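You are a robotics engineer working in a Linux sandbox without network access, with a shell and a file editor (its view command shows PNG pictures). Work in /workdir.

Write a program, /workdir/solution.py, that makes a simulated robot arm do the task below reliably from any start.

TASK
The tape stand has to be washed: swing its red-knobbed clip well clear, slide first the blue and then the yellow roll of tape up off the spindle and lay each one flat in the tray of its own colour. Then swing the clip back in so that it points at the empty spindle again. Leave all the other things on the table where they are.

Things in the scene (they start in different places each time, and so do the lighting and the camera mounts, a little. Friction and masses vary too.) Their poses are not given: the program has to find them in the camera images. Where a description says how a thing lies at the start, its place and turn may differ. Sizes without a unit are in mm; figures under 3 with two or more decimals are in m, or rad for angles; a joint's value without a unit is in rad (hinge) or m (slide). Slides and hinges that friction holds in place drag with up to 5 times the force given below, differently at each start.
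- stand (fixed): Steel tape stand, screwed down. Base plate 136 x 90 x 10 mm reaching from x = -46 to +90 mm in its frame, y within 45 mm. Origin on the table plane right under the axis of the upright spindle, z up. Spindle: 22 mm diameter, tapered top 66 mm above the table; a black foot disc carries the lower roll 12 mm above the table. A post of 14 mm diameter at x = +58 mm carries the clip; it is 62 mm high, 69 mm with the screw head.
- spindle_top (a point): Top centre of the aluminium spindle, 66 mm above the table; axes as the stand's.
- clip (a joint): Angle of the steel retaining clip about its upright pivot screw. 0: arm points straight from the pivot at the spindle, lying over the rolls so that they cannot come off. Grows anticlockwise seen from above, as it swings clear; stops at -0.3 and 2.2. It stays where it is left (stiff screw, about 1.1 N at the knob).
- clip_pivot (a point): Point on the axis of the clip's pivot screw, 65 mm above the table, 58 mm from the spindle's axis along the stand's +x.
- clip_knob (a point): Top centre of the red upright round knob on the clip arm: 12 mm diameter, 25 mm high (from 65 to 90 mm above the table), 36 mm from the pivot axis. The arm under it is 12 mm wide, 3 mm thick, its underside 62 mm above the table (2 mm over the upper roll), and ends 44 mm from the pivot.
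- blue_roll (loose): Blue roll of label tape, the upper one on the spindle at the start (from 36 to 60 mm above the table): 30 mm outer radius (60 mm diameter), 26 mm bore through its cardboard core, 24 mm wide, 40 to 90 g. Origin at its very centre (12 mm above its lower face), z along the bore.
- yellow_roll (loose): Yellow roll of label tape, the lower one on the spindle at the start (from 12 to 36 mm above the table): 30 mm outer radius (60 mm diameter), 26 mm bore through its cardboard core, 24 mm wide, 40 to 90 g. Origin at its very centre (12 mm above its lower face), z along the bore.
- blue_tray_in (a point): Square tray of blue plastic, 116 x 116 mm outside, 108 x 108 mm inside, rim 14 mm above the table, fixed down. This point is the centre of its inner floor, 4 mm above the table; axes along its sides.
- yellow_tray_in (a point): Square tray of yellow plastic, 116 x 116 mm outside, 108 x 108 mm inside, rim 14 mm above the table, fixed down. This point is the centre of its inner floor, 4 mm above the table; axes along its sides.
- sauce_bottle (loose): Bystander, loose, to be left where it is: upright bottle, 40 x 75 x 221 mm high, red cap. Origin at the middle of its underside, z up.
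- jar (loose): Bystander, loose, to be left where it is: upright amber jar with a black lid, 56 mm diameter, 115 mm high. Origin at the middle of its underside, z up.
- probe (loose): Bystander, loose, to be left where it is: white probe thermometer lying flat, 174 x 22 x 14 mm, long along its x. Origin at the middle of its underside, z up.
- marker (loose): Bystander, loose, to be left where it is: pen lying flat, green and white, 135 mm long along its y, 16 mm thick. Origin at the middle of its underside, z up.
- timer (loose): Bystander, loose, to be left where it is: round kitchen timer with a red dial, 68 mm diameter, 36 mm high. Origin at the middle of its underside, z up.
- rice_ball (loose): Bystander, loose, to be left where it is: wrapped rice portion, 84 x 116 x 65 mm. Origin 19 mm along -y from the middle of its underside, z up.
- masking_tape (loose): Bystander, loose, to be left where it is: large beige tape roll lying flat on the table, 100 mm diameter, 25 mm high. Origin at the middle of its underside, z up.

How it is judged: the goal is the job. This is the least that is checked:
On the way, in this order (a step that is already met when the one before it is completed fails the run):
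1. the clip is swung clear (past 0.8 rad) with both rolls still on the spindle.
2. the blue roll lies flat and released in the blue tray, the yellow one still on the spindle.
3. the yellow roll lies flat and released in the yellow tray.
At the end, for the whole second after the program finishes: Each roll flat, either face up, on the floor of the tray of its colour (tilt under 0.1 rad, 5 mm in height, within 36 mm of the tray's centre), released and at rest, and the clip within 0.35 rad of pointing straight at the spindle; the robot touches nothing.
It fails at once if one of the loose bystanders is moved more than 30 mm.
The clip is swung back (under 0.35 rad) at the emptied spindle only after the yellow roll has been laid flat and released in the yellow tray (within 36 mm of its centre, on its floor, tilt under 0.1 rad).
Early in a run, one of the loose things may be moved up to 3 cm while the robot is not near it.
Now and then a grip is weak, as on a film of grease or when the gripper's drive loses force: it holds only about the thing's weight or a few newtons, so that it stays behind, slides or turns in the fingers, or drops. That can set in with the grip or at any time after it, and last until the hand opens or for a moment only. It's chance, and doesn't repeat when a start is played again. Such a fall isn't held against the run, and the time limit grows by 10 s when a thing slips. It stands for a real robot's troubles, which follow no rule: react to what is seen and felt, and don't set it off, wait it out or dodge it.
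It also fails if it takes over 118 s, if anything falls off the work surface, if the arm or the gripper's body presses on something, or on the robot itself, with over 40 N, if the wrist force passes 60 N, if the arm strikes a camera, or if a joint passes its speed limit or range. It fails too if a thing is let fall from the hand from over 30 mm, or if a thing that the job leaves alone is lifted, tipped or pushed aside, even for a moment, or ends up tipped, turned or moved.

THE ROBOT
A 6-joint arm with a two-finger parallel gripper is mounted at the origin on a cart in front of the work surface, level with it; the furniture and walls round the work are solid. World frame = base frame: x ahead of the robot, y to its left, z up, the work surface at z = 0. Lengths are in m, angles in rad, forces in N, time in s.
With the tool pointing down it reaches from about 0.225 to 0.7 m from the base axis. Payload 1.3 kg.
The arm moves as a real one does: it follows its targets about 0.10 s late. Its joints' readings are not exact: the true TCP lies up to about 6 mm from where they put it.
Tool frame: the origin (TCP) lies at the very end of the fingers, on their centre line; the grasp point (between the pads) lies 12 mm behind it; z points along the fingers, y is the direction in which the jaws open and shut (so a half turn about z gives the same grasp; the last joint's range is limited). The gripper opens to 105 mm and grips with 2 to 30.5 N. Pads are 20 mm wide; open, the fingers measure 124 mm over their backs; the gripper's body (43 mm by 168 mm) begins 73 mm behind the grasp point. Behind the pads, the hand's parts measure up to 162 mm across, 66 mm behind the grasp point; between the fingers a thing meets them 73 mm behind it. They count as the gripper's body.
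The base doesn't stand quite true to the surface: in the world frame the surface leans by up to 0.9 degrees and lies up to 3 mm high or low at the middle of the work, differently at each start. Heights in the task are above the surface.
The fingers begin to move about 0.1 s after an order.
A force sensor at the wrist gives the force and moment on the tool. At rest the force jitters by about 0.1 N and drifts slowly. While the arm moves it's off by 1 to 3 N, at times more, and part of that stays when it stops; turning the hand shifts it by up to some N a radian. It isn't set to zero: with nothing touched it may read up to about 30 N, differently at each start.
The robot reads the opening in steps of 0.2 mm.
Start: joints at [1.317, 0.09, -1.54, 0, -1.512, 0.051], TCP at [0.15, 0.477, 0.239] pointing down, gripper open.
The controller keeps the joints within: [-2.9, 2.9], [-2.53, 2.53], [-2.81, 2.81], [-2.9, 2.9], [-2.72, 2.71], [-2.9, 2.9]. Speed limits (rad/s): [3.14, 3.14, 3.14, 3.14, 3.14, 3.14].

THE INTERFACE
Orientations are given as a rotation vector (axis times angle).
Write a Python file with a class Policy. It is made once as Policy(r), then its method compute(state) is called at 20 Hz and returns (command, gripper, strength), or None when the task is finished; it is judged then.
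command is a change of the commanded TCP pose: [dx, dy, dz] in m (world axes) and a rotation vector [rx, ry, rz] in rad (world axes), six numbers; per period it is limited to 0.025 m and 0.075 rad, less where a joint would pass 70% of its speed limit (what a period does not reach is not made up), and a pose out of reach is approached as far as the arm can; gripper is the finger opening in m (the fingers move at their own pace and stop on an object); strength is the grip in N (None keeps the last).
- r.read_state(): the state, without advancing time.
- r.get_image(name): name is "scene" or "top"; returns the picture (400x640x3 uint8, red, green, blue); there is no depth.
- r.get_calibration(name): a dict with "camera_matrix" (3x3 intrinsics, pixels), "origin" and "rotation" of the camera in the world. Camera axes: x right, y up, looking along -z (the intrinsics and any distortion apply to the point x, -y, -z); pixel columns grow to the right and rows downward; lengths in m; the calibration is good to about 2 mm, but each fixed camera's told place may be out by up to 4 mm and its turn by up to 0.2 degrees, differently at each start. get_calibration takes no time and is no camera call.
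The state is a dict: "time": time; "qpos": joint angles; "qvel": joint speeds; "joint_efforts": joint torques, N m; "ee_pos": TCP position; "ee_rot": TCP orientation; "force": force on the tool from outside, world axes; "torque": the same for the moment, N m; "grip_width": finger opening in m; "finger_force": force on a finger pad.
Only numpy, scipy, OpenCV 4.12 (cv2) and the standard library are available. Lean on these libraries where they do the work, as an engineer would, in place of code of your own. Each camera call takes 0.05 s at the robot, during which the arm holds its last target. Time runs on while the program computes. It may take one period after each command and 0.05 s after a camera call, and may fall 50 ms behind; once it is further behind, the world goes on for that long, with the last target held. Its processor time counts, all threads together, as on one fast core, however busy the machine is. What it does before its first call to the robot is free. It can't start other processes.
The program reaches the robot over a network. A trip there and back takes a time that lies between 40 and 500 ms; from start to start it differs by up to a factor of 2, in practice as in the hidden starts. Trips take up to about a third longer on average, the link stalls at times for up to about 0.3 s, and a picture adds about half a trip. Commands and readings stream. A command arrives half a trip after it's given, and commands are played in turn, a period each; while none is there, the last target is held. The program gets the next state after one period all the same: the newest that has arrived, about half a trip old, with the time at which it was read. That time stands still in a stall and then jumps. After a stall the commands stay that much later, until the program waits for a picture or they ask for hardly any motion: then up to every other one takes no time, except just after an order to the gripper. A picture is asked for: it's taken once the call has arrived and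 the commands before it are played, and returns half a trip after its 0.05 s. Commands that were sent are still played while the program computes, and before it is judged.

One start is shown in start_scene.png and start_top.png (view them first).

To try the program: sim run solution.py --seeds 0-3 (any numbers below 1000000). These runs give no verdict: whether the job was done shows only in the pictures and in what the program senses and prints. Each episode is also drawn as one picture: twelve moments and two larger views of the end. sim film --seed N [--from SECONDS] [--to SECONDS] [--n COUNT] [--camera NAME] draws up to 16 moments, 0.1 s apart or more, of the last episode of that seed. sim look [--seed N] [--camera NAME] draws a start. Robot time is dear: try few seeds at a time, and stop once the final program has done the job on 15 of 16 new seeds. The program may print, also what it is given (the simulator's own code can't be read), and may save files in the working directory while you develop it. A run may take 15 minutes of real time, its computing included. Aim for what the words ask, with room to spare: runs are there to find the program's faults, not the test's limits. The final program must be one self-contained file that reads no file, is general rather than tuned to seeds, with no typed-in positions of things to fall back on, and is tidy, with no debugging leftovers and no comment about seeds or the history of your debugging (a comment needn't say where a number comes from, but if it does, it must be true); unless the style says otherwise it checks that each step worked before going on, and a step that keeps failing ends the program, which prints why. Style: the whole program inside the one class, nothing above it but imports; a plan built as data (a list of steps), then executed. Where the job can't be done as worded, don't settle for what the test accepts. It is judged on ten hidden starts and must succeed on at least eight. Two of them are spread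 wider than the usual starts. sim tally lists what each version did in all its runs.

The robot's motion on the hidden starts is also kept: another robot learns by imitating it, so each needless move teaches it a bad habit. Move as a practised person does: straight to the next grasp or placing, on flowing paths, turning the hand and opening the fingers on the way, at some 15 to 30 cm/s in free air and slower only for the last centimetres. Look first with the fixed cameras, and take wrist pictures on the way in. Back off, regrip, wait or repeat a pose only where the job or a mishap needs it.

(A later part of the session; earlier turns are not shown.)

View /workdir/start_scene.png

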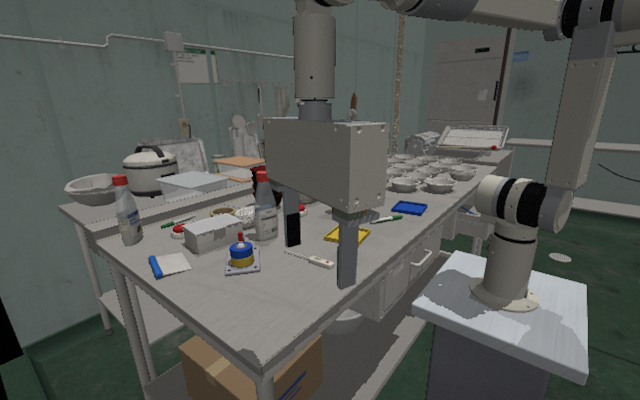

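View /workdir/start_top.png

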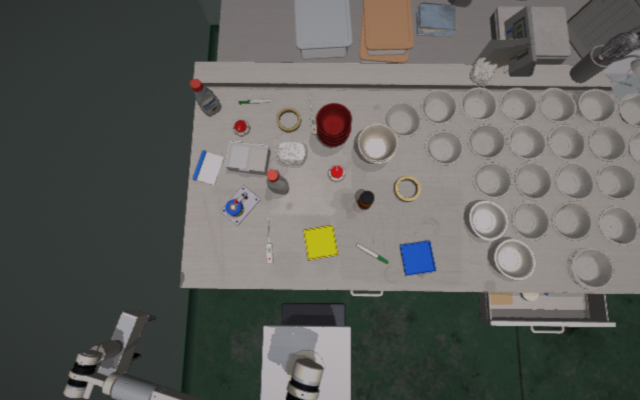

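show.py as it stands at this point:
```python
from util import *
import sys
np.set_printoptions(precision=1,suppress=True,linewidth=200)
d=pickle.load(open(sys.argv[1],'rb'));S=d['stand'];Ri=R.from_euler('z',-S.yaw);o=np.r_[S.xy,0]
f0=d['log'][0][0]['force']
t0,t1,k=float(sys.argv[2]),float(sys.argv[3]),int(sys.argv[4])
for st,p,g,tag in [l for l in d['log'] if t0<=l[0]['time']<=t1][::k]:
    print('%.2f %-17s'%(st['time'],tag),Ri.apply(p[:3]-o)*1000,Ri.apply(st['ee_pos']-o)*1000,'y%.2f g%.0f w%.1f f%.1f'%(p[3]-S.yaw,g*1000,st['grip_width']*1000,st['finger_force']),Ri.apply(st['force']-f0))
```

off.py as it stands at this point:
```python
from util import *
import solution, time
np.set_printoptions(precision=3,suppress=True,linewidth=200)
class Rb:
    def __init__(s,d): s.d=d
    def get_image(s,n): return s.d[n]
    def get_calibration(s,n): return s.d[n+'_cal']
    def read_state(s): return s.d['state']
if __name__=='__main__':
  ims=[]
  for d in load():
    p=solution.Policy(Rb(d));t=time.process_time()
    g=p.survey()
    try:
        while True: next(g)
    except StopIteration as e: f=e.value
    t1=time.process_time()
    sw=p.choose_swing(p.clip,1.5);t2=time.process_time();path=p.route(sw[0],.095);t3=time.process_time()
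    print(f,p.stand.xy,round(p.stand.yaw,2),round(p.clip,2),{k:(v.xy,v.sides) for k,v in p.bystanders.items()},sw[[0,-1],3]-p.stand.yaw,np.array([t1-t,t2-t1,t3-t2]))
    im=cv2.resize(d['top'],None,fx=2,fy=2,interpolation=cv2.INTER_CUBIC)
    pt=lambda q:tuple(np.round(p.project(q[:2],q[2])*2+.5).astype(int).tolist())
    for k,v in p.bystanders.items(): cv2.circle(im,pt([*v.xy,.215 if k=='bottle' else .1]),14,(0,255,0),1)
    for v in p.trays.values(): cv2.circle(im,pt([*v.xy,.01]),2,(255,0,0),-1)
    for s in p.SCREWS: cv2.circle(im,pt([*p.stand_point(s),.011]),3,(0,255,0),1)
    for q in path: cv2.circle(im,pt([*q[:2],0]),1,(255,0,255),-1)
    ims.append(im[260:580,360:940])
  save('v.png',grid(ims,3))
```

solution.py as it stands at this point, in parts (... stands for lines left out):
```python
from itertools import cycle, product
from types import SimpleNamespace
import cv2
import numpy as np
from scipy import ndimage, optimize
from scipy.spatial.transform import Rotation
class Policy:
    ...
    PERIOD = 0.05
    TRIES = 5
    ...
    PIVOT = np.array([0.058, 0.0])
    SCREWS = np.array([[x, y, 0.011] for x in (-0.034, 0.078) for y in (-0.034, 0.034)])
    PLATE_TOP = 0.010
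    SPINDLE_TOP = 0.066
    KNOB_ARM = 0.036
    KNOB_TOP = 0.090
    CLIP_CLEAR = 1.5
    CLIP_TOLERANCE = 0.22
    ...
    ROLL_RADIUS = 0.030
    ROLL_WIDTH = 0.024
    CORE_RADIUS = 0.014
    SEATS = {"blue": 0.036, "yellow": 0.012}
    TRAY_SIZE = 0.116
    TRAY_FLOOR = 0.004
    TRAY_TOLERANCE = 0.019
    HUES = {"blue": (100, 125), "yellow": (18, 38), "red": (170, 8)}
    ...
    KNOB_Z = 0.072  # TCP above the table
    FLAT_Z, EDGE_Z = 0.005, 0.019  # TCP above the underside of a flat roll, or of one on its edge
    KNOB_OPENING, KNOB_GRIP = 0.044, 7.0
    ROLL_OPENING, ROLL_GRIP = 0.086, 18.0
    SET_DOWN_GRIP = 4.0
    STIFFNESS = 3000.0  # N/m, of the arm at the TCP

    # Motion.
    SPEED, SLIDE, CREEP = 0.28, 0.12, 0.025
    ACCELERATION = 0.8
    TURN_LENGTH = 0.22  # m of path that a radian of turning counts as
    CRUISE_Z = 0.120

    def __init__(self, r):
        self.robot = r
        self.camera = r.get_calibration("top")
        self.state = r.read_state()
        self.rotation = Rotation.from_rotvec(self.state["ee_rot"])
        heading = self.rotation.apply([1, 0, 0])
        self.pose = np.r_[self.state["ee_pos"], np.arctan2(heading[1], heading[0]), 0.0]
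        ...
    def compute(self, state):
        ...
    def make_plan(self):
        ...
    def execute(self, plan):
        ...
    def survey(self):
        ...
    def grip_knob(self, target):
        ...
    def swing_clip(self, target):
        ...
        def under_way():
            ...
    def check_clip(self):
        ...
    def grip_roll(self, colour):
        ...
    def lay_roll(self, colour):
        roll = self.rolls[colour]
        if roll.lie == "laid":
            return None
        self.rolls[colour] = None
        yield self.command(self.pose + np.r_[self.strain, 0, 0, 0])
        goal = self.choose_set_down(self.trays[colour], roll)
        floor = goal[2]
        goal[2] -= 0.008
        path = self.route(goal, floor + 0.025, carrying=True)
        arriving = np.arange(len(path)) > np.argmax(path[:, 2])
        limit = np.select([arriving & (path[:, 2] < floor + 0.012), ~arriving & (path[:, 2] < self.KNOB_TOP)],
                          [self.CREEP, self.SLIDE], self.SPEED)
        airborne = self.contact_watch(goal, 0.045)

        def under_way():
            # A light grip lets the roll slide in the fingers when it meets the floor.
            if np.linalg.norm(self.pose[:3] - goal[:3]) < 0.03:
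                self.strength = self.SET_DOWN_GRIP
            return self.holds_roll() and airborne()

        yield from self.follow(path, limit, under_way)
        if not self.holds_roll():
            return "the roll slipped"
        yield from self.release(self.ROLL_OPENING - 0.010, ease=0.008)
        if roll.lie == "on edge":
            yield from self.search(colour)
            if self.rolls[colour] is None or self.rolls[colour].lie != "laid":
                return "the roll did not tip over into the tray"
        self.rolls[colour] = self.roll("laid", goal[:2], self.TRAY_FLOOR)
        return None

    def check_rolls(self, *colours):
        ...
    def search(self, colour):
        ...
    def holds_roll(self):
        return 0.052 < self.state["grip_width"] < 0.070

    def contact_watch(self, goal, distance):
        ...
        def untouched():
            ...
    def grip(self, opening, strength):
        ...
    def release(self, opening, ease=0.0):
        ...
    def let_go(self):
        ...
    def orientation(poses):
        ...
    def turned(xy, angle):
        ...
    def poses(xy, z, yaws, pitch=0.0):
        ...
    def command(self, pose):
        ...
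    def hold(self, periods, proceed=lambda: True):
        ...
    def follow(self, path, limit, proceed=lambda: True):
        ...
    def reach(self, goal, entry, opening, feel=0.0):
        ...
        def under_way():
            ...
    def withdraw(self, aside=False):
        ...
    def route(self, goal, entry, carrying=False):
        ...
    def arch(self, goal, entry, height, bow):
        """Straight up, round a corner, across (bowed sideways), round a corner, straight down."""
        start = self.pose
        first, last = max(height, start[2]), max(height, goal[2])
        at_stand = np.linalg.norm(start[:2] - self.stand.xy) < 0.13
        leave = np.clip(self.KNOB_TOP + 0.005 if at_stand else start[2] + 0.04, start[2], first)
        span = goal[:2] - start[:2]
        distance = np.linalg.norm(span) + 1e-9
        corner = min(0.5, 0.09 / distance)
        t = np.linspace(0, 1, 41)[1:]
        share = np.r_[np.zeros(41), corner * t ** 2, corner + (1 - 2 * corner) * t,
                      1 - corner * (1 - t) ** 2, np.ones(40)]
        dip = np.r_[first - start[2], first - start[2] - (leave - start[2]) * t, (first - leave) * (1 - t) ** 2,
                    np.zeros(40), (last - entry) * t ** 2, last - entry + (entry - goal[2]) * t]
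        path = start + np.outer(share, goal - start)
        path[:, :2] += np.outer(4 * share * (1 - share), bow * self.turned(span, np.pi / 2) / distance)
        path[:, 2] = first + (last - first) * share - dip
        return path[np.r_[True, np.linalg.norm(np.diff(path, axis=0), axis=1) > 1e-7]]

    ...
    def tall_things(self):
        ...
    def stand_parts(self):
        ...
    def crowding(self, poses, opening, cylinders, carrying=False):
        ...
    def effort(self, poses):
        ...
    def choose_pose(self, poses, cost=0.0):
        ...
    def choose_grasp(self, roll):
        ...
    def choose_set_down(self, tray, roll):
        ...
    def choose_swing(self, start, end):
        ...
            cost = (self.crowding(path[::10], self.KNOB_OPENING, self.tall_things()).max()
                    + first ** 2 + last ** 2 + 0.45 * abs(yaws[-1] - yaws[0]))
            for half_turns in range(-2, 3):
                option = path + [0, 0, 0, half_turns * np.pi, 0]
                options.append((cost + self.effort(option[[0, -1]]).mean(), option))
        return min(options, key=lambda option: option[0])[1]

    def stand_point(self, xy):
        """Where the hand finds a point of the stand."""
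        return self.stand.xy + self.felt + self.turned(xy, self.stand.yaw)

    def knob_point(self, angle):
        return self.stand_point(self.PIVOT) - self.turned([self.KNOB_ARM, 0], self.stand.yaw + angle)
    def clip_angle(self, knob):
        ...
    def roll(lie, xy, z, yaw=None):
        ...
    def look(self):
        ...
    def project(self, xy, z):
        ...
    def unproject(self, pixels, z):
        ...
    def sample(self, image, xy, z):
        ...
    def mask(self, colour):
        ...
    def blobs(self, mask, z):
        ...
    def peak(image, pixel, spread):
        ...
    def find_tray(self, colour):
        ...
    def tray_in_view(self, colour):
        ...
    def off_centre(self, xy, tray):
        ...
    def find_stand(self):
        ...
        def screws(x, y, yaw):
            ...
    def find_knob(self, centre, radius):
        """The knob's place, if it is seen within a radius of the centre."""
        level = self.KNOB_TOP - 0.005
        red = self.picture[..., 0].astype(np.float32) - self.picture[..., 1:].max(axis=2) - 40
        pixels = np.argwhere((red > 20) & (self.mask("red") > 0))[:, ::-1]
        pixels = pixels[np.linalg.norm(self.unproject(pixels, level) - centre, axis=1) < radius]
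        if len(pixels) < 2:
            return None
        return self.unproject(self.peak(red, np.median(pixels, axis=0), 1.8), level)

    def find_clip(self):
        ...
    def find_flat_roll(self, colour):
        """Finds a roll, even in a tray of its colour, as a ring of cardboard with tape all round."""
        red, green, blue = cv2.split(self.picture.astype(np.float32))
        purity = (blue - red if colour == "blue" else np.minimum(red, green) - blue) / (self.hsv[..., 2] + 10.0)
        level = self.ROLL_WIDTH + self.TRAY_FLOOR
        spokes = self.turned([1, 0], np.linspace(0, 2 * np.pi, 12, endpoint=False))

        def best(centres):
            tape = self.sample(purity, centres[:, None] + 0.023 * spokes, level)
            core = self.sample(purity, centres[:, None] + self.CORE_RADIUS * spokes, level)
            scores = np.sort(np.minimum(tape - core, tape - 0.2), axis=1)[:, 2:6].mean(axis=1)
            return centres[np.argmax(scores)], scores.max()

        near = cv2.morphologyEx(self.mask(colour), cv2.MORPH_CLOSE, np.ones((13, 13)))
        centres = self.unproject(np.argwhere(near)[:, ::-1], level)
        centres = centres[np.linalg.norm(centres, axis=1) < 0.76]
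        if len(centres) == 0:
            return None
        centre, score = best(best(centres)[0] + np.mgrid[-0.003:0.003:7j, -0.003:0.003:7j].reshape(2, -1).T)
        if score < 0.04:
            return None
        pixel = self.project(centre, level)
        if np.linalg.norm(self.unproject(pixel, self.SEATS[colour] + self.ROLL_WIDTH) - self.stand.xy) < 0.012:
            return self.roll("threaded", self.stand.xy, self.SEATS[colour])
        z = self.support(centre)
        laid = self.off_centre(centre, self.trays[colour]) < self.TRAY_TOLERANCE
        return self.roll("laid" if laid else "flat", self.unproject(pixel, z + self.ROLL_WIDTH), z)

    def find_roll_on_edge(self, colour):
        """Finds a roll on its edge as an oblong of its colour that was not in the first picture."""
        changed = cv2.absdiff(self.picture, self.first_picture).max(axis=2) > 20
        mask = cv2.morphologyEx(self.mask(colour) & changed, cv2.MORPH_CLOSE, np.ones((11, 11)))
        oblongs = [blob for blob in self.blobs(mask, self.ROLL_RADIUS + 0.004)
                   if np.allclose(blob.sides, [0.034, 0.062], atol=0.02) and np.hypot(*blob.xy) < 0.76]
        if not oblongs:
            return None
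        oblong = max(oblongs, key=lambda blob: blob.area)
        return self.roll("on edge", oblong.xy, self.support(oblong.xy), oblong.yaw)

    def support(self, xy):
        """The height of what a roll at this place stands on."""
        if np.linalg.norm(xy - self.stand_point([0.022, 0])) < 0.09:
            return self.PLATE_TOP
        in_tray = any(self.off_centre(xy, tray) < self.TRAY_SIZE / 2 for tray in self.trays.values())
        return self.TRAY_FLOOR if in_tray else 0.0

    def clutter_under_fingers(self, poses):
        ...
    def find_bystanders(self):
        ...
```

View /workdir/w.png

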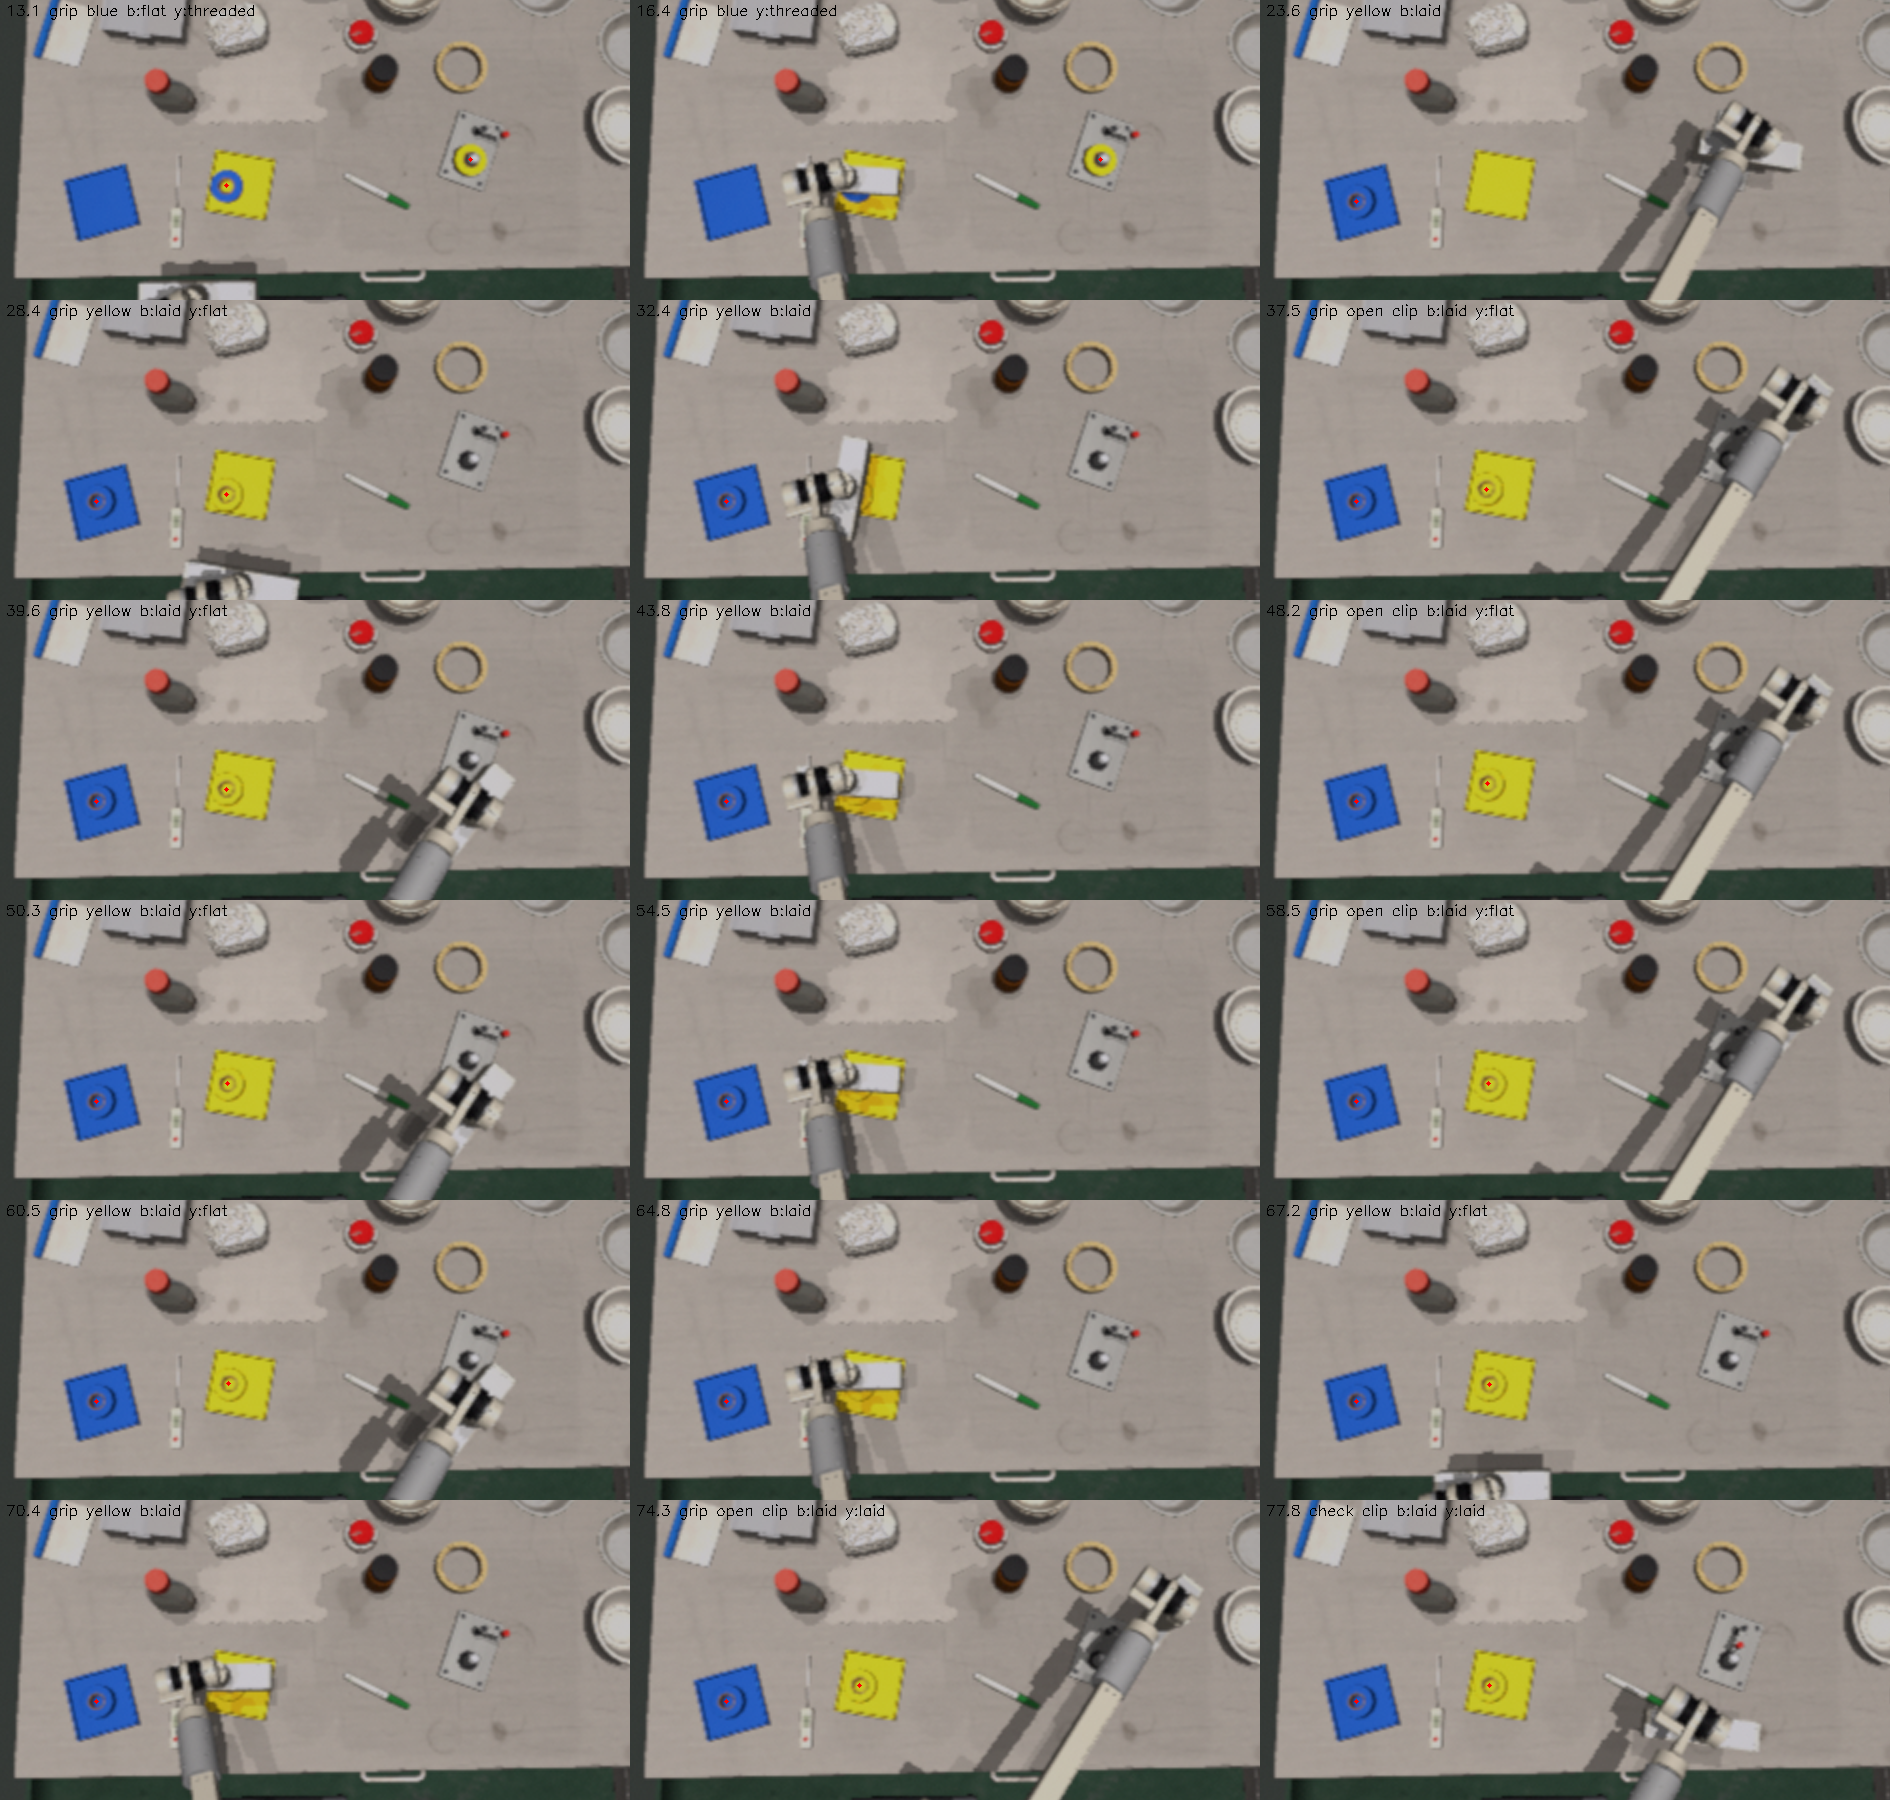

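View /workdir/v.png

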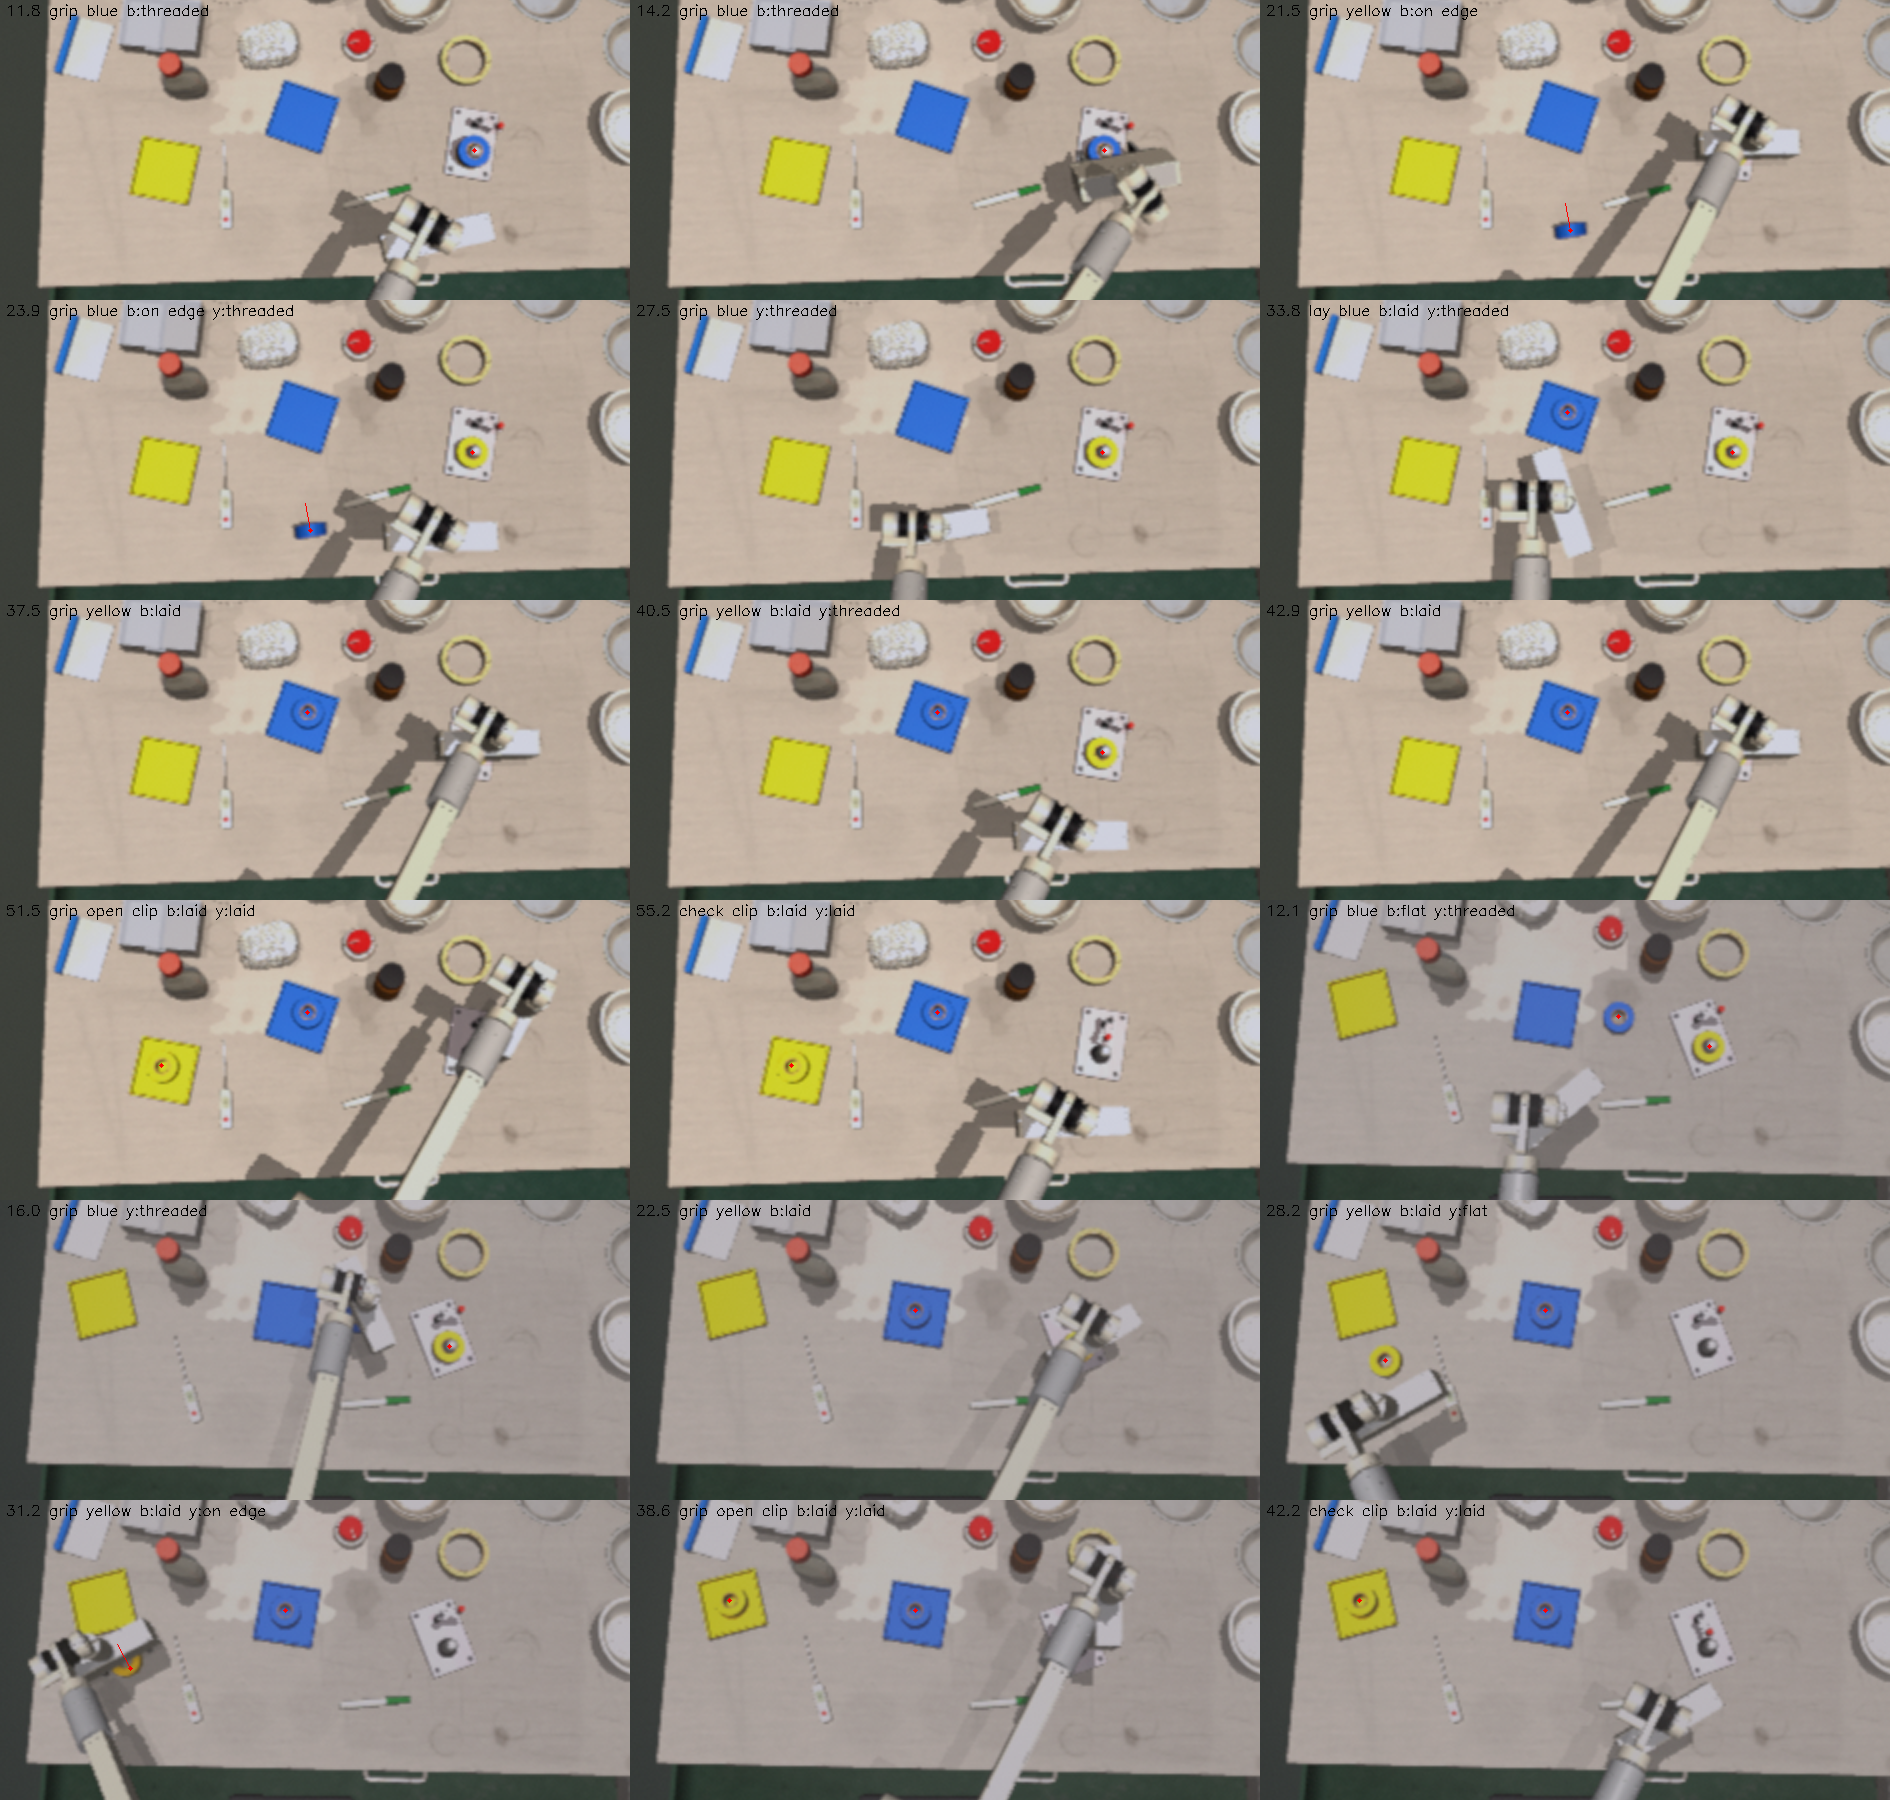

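```bash
cd /workdir; python3 show.py logs/d_50074.pkl 37.8 39.3 1; echo; python3 show.py logs/d_50074.pkl 9.5 10.6 2; echo; python3 show.py logs/c_48345.pkl 15 17.5 2;echo; python3 show.py logs/c_51652.pkl 17.8 21 2
```

```text
38.23 grip yellow       [ 0. -0. 17.] [-0.1  0.2 18.2] y0.17 g45 w59.0 f18.3 [ 1.5 -1.2  0. ]
38.29 lay yellow        [ 0. -0. 17.] [-0.1  0.2 18.2] y0.17 g45 w58.8 f18.2 [ 1.3 -0.4 -0.2]
38.33 lay yellow        [ 0.  -0.  17.3] [-0.1  0.2 18.2] y0.17 g45 w58.8 f18.2 [ 1.2 -0.3 -0.1]
38.38 lay yellow        [ 0.  -0.  18.7] [-0.1  0.2 18.2] y0.17 g45 w58.8 f18.2 [ 1.3 -0.2 -0. ]
38.44 lay yellow        [ 0.  -0.  21.6] [-0.1  0.2 18.2] y0.17 g45 w58.3 f10.1 [ 1.4 -0.2  0.1]
38.48 lay yellow        [ 0.  -0.  26.2] [-0.1  0.2 18.2] y0.17 g45 w58.3 f9.7 [ 1.4 -0.2  0.2]
38.53 lay yellow        [ 0. -0. 32.] [-0.1  0.2 18.2] y0.17 g45 w58.3 f9.6 [ 1.5 -0.1  0. ]
38.58 lay yellow        [ 0. -0. 38.] [-0.1  0.2 18.2] y0.17 g45 w58.3 f9.6 [ 1.4 -0.2  0.1]
38.63 lay yellow        [ 0. -0. 44.] [-0.1  0.2 18.2] y0.17 g45 w58.3 f9.6 [ 1.4 -0.  -0. ]
38.69 lay yellow        [ 0. -0. 50.] [-0.1  0.2 18.2] y0.17 g45 w58.3 f9.6 [ 1.2 -0.6  0.1]
38.74 lay yellow        [ 0. -0. 56.] [-0.1  0.3 18.2] y0.17 g45 w58.3 f9.6 [ 1.3 -0.6 -0. ]
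38.80 lay yellow        [ 0. -0. 62.] [-0.1  0.4 18.2] y0.17 g45 w58.3 f9.6 [ 1.8 -0.8  0.2]
38.85 lay yellow        [ 0. -0. 68.] [-1.2  0.9 18.3] y0.17 g45 w58.3 f9.6 [ 1.4 -0.6 -0.9]
38.90 lay yellow        [ 0. -0. 74.] [-2.7  1.6 19.7] y0.17 g45 w58.3 f9.6 [ 1.4 -0.2 -1.4]
38.95 lay yellow        [ 0. -0. 80.] [-3.6  2.  23.5] y0.17 g45 w58.1 f9.6 [ 1.1 -0.3 -1.8]
38.99 lay yellow        [ 0. -0. 86.] [-3.4  1.3 28.5] y0.17 g45 w54.0 f0.0 [ 1.8 -2.  -0.4]
39.05 grip yellow       [ 0. -0. 86.] [-2.4  1.4 37.2] y0.17 g86 w47.7 f0.0 [ 1.4 -0.   0.1]
39.10 grip yellow       [ 0. -0. 86.] [-1.5  1.1 44.7] y0.17 g86 w45.9 f0.0 [ 1.6 -0.9  0. ]
39.13 grip yellow       [ 0.  -0.  86.3] [-1.   0.9 49.6] y0.17 g86 w45.4 f0.0 [ 1.2 -1.2  0.6]
39.19 grip yellow       [ 0.  -0.  87.5] [-0.3  0.7 57.4] y0.17 g86 w45.2 f0.0 [ 1.2 -0.7  0.9]
39.24 grip yellow       [-0.   0.  90.5] [ 0.2  0.6 62.5] y0.17 g86 w45.0 f0.0 [ 1.3 -0.2  0.4]
39.29 grip yellow       [-0.1  0.1 95.5] [-0.2  0.7 67. ] y0.17 g86 w45.0 f0.0 [ 1.4 -0.4 -0.3]

9.60 grip blue         [ 2.5  0.9 43. ] [ 3.2  1.3 45.4] y0.35 g45 w59.7 f18.0 [ 0.8 -0.5  0.9]
9.71 lay blue          [ 2.5  0.9 43.3] [ 3.2  1.3 45.4] y0.35 g45 w59.7 f18.0 [ 0.3 -0.2  1.5]
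9.81 lay blue          [ 2.5  0.9 47.5] [ 3.1  1.3 45.2] y0.35 g45 w60.3 f6.3 [ 0.4 -0.4  1.3]
9.90 lay blue          [ 2.5  0.9 58. ] [ 2.8  1.3 44.7] y0.35 g45 w60.3 f6.2 [ 0.4 -0.5  1. ]
10.01 lay blue          [ 2.5  0.9 70. ] [ 2.6  1.4 44.4] y0.35 g45 w60.3 f6.2 [ 0.7 -0.8  0.7]
10.11 lay blue          [ 2.5  0.9 82. ] [ 2.6  1.4 44.3] y0.35 g45 w60.3 f6.2 [ 0.8 -0.6  0.7]
10.17 lay blue          [ 2.3  1.  94.4] [ 2.6  1.4 44.3] y0.35 g45 w60.3 f6.2 [ 0.7 -0.8  0.7]
10.30 lay blue          [  0.4   3.  106.5] [ 0.   2.5 46.3] y0.36 g45 w59.2 f5.8 [ 1.5 -3.5 -1.2]
10.41 grip blue         [ -2.    5.6 112.1] [-0.6  2.9 58.5] y0.38 g86 w49.5 f0.0 [ 0.   0.4 -0.2]
10.50 grip blue         [ -2.1   5.6 112.4] [ 0.3  2.1 71.7] y0.38 g86 w45.7 f0.0 [0.2 0.1 0.3]
10.60 grip blue         [ -2.8   5.9 116.5] [ 1.2  1.3 85.9] y0.38 g86 w45.0 f0.0 [ 0.1 -0.4  0.1]

15.00 grip blue         [-197.1  411.6   38.2] [-196.5  413.4   67.2] y0.27 g86 w86.1 f0.0 [ 0.1 -1.1 -0. ]
15.11 grip blue         [-197.1  411.6   35.7] [-196.9  413.1   52.4] y0.27 g86 w86.1 f0.0 [ 0.4 -1.4 -0.1]
15.22 grip blue         [-197.1  411.6   33.2] [-197.1  412.6   44.9] y0.27 g86 w86.1 f0.0 [ 0.4 -1.1 -0.2]
15.32 grip blue         [-197.1  411.6   30.7] [-196.7  412.5   41.5] y0.27 g86 w86.1 f0.0 [ 0.6 -1.3  0.3]
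15.40 grip blue         [-197.1  411.6   28.2] [-196.6  412.3   39.4] y0.27 g86 w86.1 f0.0 [-0.  -1.   0.1]
15.52 grip blue         [-197.1  411.6   25.7] [-196.7  412.    36. ] y0.27 g86 w86.1 f0.0 [-0.2 -1.   0.1]
15.61 grip blue         [-197.1  411.6   23.2] [-196.9  411.8   33.4] y0.27 g86 w86.1 f0.0 [ 0.  -1.3 -0.4]
15.72 grip blue         [-197.1  411.6   20.7] [-196.9  411.7   30.3] y0.27 g86 w86.1 f0.0 [ 0.4 -1.3 -0.1]
15.82 grip blue         [-197.1  411.6   18.2] [-197.   411.7   28. ] y0.27 g86 w86.1 f0.0 [-0.  -0.9 -0.2]
15.91 grip blue         [-197.1  411.6   15.7] [-197.   411.7   25.8] y0.27 g86 w86.1 f0.0 [ 0.2 -0.9  0.3]
16.02 grip blue         [-197.1  411.6   13.2] [-197.   411.7   22.8] y0.27 g86 w86.1 f0.0 [-0.1 -1.3  0.3]
16.08 grip blue         [-197.1  411.6   10.8] [-197.   411.7   21.4] y0.27 g86 w86.1 f0.0 [-0.1 -1.6  0.4]
16.22 grip blue         [-197.1  411.6    9.5] [-197.1  411.7   18. ] y0.27 g86 w86.1 f0.0 [ 0.1 -1.3 -0.3]
16.32 grip blue         [-197.1  411.6    9. ] [-197.1  411.7   15.5] y0.27 g86 w86.1 f0.0 [ 0.2 -1.3 -0.3]
16.43 grip blue         [-197.1  411.6    9. ] [-197.1  411.7   12.8] y0.27 g45 w86.1 f0.0 [ 0.6 -1.3  0.1]
16.90 lay blue          [-197.1  411.6    9. ] [-197.7  413.6    9.2] y0.27 g45 w64.2 f18.0 [-2.4  7.4 -1.2]
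16.99 lay blue          [-197.1  411.6   10.5] [-197.7  413.6    9.2] y0.27 g45 w64.2 f18.0 [-2.4  7.4 -1.2]
17.08 lay blue          [-197.1  411.6   18.2] [-197.7  413.6    9.2] y0.27 g45 w64.2 f18.0 [-2.3  7.3 -1.3]
17.20 lay blue          [-197.1  411.6   30. ] [-197.7  413.6    9.2] y0.27 g45 w64.2 f18.0 [-2.4  7.4 -1.2]
17.30 lay blue          [-197.1  411.6   42. ] [-197.7  413.6    9.2] y0.27 g45 w64.2 f18.0 [-2.3  7.4 -1.2]
17.41 lay blue          [-197.2  411.8   54. ] [-197.9  413.5    9.4] y0.27 g45 w64.2 f18.3 [  4.6  13.3 -12.6]

17.82 lay blue          [143.1 212.9 119.3] [113.9 144.5  78.3] y1.64 g45 w58.3 f18.0 [-1.2  0.3 -0.9]
17.93 lay blue          [152.3 234.6 113.8] [116.  149.5  89.7] y1.64 g45 w58.3 f18.0 [-1.6 -0.6 -0.7]
18.01 lay blue          [159.  250.6 102.2] [119.2 157.  100.1] y1.64 g45 w58.3 f18.0 [-1.4 -0.2 -0.7]
18.12 lay blue          [163.9 262.   83.7] [127.4 174.7 113.8] y1.64 g45 w58.3 f18.0 [-1.1 -0.6 -0.5]
18.23 lay blue          [166.6 268.4  59.3] [138.8 195.6 122.1] y1.64 g45 w58.3 f18.0 [-1.5 -0.1 -0.5]
18.32 lay blue          [167.4 270.3  38.6] [149.3 219.5 122.6] y1.64 g45 w58.3 f18.0 [-1.6  1.  -0.7]
18.43 lay blue          [167.4 270.4  25.8] [157.9 239.6 116.4] y1.64 g45 w58.3 f18.0 [-1.   1.3 -0.7]
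18.52 lay blue          [167.4 270.4  20.4] [164.6 252.9 106.3] y1.64 g45 w58.3 f18.0 [-0.7  1.1  0.8]
18.62 lay blue          [167.4 270.4  17.8] [169.  263.8  83.9] y1.64 g45 w58.3 f18.0 [-0.3  0.5 -0.5]
18.73 lay blue          [167.4 270.4  15.3] [170.4 268.9  59.8] y1.64 g45 w58.3 f18.0 [-0.9  1.2 -0.2]
18.83 lay blue          [167.4 270.4  12.8] [170.3 270.2  39.6] y1.64 g45 w58.5 f4.0 [-1.2  1.3 -0.8]
18.93 lay blue          [167.4 270.4  10.3] [169.7 270.4  28.3] y1.64 g45 w58.5 f4.0 [-1.6  0.7 -0.7]
19.03 lay blue          [167.4 270.4   7.8] [169.2 270.6  22.7] y1.64 g45 w58.5 f4.0 [-1.1  1.1 -0.6]
19.12 lay blue          [167.4 270.4   5.3] [169.  270.7  19.5] y1.64 g45 w58.5 f4.0 [-1.4  0.5 -0.3]
19.23 lay blue          [167.4 270.4   2.8] [168.6 270.8  16. ] y1.64 g45 w58.5 f4.0 [-1.4  0.7 -0.7]
19.33 lay blue          [167.4 270.4   1.2] [168.2 270.9  12.8] y1.64 g45 w58.5 f4.0 [-1.2  0.6 -0.6]
19.43 lay blue          [167.4 270.4   1. ] [168.  271.   10.1] y1.64 g45 w58.5 f4.0 [-1.2  0.3 -0.3]
19.52 lay blue          [167.4 270.4   9. ] [168.3 270.9   9.4] y1.64 g76 w58.5 f4.0 [-4.1  1.8  8.8]
19.62 grip yellow       [167.4 270.4  10.5] [169.2 270.3   8.2] y1.64 g76 w58.5 f4.1 [-3.8  1.2  8.9]
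19.71 grip yellow       [167.4 270.4  18.5] [169.5 270.1   6.6] y1.64 g76 w58.5 f4.1 [-4.   0.9  8.8]
19.83 grip yellow       [167.4 270.4  34.5] [169.6 269.9   5.6] y1.64 g76 w58.5 f4.0 [-3.3  0.9  7.8]
19.92 grip yellow       [167.1 269.9  56.8] [167.7 270.7   5.1] y1.64 g76 w66.4 f0.0 [-1.   0.7  0.3]
20.01 grip yellow       [164.8 266.2  77.2] [166.4 271.1   6.2] y1.62 g86 w74.6 f0.0 [-1.   0.6  0.1]
20.10 grip yellow       [159.7 258.3  93.6] [165.  271.6  10.9] y1.57 g86 w75.7 f0.0 [-0.9  0.3 -0.3]
20.15 grip yellow       [151.6 245.6 106.5] [164.  271.9  15.8] y1.50 g86 w75.9 f0.0 [-1.   1.1 -0.2]
20.15 grip yellow       [141.6 229.9 114.6] [164.  271.9  15.8] y1.42 g86 w75.9 f0.0 [-1.   1.1 -0.2]
20.43 grip yellow       [131.2 213.6 118.5] [164.9 267.6  71. ] y1.33 g86 w82.9 f0.0 [-0.9  0.6  2. ]
20.52 grip yellow       [120.7 197.1 119.9] [162.8 265.3  79.9] y1.24 g86 w85.7 f0.0 [-1.   1.1 -0.2]
20.63 grip yellow       [110.2 180.7 120. ] [157.  256.6  94.1] y1.15 g86 w85.9 f0.0 [-1.   1.4  0.4]
20.69 grip yellow       [ 99.7 164.2 120. ] [153.  249.1 102.2] y1.05 g86 w85.9 f0.0 [-1.1  1.   0.5]
20.83 grip yellow       [ 89.2 147.7 120. ] [139.6 227.2 114.8] y0.96 g86 w86.1 f0.0 [-1.   0.3  1.3]
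20.93 grip yellow       [ 78.7 131.2 120. ] [130.5 211.9 118.9] y0.87 g86 w86.1 f0.0 [-0.9  0.9  0.6]
```

```bash
cd /workdir; python3 - <<'E'
s=open('solution.py').read()
def rep(a,b):
    global s
    assert s.count(a)==1,a
    s=s.replace(a,b)
rep("""        airborne = self.contact_watch(goal, 0.045)

        def under_way():
            # A light grip lets the roll slide in the fingers when it meets the floor.
            if np.linalg.norm(self.pose[:3] - goal[:3]) < 0.03:
                self.strength = self.SET_DOWN_GRIP
            return self.holds_roll() and airborne()

        yield from self.follow(path, limit, under_way)
        if not self.holds_roll():
            return "the roll slipped"
""","""        airborne = self.contact_watch(goal, 0.045)
        lifted = False

        def under_way():
            nonlocal lifted
            lifted = lifted or self.state["ee_pos"][2] > floor + 0.045
            # A light grip lets the roll slide in the fingers when it meets the floor.
            if lifted and self.pose[2] < floor + 0.022:
                self.strength = self.SET_DOWN_GRIP
            return self.holds_roll() and (not lifted or airborne())

        yield from self.follow(path, limit, under_way)
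        if not self.holds_roll():
            if roll.lie == "threaded" and self.at_stand(self.pose) and self.state["ee_pos"][2] < self.KNOB_TOP - 0.01:
                self.rolls[colour] = roll
                return "the roll stayed behind on the spindle"
            return "the roll slipped out"
""")
rep("0.052 < self.state[\"grip_width\"] < 0.070","0.048 < self.state[\"grip_width\"] < 0.072")
rep("""        at_stand = np.linalg.norm(start[:2] - self.stand.xy) < 0.13
        leave = np.clip(self.KNOB_TOP + 0.005 if at_stand else""","""        leave = np.clip(self.KNOB_TOP + 0.005 if self.at_stand(start) else""")
rep("""    def stand_point(self, xy):""","""    def at_stand(self, pose):
        return np.linalg.norm(pose[:2] - self.stand.xy) < 0.11

    def stand_point(self, xy):""")
rep("""        pixels = np.argwhere((red > 20) & (self.mask("red") > 0))[:, ::-1]
""","""        mask = self.mask("red")
        larger_things = cv2.dilate(cv2.erode(mask, np.ones((7, 7))), np.ones((15, 15)))
        red[larger_things > 0] = 0
        pixels = np.argwhere((red > 20) & (mask > 0))[:, ::-1]
""")
rep("""and np.hypot(*blob.xy) < 0.76]
""","""and np.hypot(*blob.xy) < self.REACH
                   and not self.by_the_arm(blob.xy)]
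""")
rep("axis=1) < 0.76]","axis=1) < self.REACH]")
rep("    CRUISE_Z = 0.120\n","    CRUISE_Z = 0.120\n    REACH = 0.76\n")
rep("""    def support(self, xy):""",'''    def by_the_arm(self, xy):
        """Whether the arm may hide part of what lies at this place."""
        hand = self.pose[:2]
        return np.linalg.norm(xy - hand * np.clip(xy @ hand / (hand @ hand), 0, 1)) < 0.12

    def support(self, xy):''')
open('solution.py','w').write(s)
E
python3 off.py | cut -c1-50 | head -20
python3 - <<'E'
from off import *
D=load();ims=[]
for d in D:
    p=solution.Policy(Rb(d));list(p.survey());print([t.xy.round(2).tolist() for t in p.trays.values()],end=' ')
d=pickle.load(open('exp/e47747.pkl','rb'));top=d['pics'][0][1];sc=d['pics'][1][1]
a=zoom(top,(480,230),60,6);b=zoom(sc,(430,185),60,6)
for z,col in((.04,(255,0,0)),(.07,(0,255,0)),(.1,(0,0,255))):
  for c in ((487,222),(513,261)):
    pass
cv2.imwrite('v.png',np.hstack([a,b])[...,::-1]);print()
for z in(.03,.06,.09,.12):
  for c in((481,226),(506,264)):
    P=back(d['cal']['top'],c,z);print(z,P,(proj(d['cal']['scene'],P)-(370,125))*6+(720,0))
E
```

View /workdir/v.png

```text
None [0.525 0.342] 0.8 0.27 {'bottle': (array([0.5
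None [ 0.504 -0.097] -0.73 0.09 {'bottle': (array(
None [0.42  0.222] 1.1 -0.05 {'bottle': (array([0.
None [ 0.478 -0.418] -0.91 -0.14 {'bottle': (array
None [0.518 0.059] -0.55 0.28 {'bottle': (array([0
None [ 0.501 -0.352] -0.2 -0.04 {'bottle': (array(
None [ 0.517 -0.321] 0.37 -0.11 {'bottle': (array(
None [ 0.483 -0.366] -0.36 -0.08 {'bottle': (array
None [ 0.505 -0.358] -0.43 0.24 {'bottle': (array(
None [ 0.424 -0.135] -0.43 -0.09 {'bottle': (array
None [ 0.532 -0.375] 0.99 0.33 {'bottle': (array([
None [ 0.518 -0.094] 0.82 -0.11 {'bottle': (array(
None [ 0.562 -0.328] -0.17 0.26 {'bottle': (array(
None [ 0.402 -0.365] -0.28 0.19 {'bottle': (array(
None [0.456 0.337] 1.06 0.06 {'bottle': (array([0.
None [0.621 0.118] -0.27 0.27 {'bottle': (array([0
None [ 0.372 -0.429] -0.34 -0.07 {'bottle': (array
None [ 0.457 -0.088] -0.41 0.06 {'bottle': (array(
None [0.631 0.045] -0.15 0.13 {'bottle': (array([0
None [0.367 0.371] 0.11 0.18 {'bottle': (array([0.
[[0.62, -0.34], [0.43, 0.04]] [[0.42, 0.38], [0.46, -0.37]] [[0.42, -0.37], [0.59, 0.09]] [[0.54, 0.32], [0.48, 0.07]] [[0.43, 0.23], [0.49, -0.29]] [[0.59, -0.03], [0.49, 0.24]] [[0.58, -0.01], [0.59, 0.36]] [[0.42, 0.32], [0.44, 0.06]] [[0.58, 0.22], [0.66, -0.05]] [[0.51, -0.46], [0.39, 0.26]] [[0.56, 0.25], [0.46, -0.12]] [[0.49, -0.34], [0.47, 0.28]] [[0.38, 0.3], [0.47, 0.11]] [[0.57, 0.26], [0.66, 0.02]] [[0.53, -0.45], [0.67, 0.07]] [[0.38, -0.3], [0.42, 0.26]] [[0.49, 0.33], [0.6, 0.08]] [[0.51, -0.47], [0.42, 0.31]] [[0.51, -0.42], [0.55, 0.34]] [[0.49, -0.46], [0.53, 0.06]] 
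0.03 [ 0.524 -0.639  0.03 ] [936.504 357.03 ]
0.03 [ 0.384 -0.72   0.03 ] [1154.538  359.785]
0.06 [ 0.521 -0.627  0.06 ] [936.138 323.406]
0.06 [ 0.383 -0.706  0.06 ] [1152.533  325.498]
0.09 [ 0.517 -0.614  0.09 ] [935.762 288.792]
0.09 [ 0.383 -0.691  0.09 ] [1150.469  290.211]
0.12 [ 0.513 -0.601  0.12 ] [935.374 253.142]
0.12 [ 0.382 -0.677  0.12 ] [1148.345  253.88 ]
```

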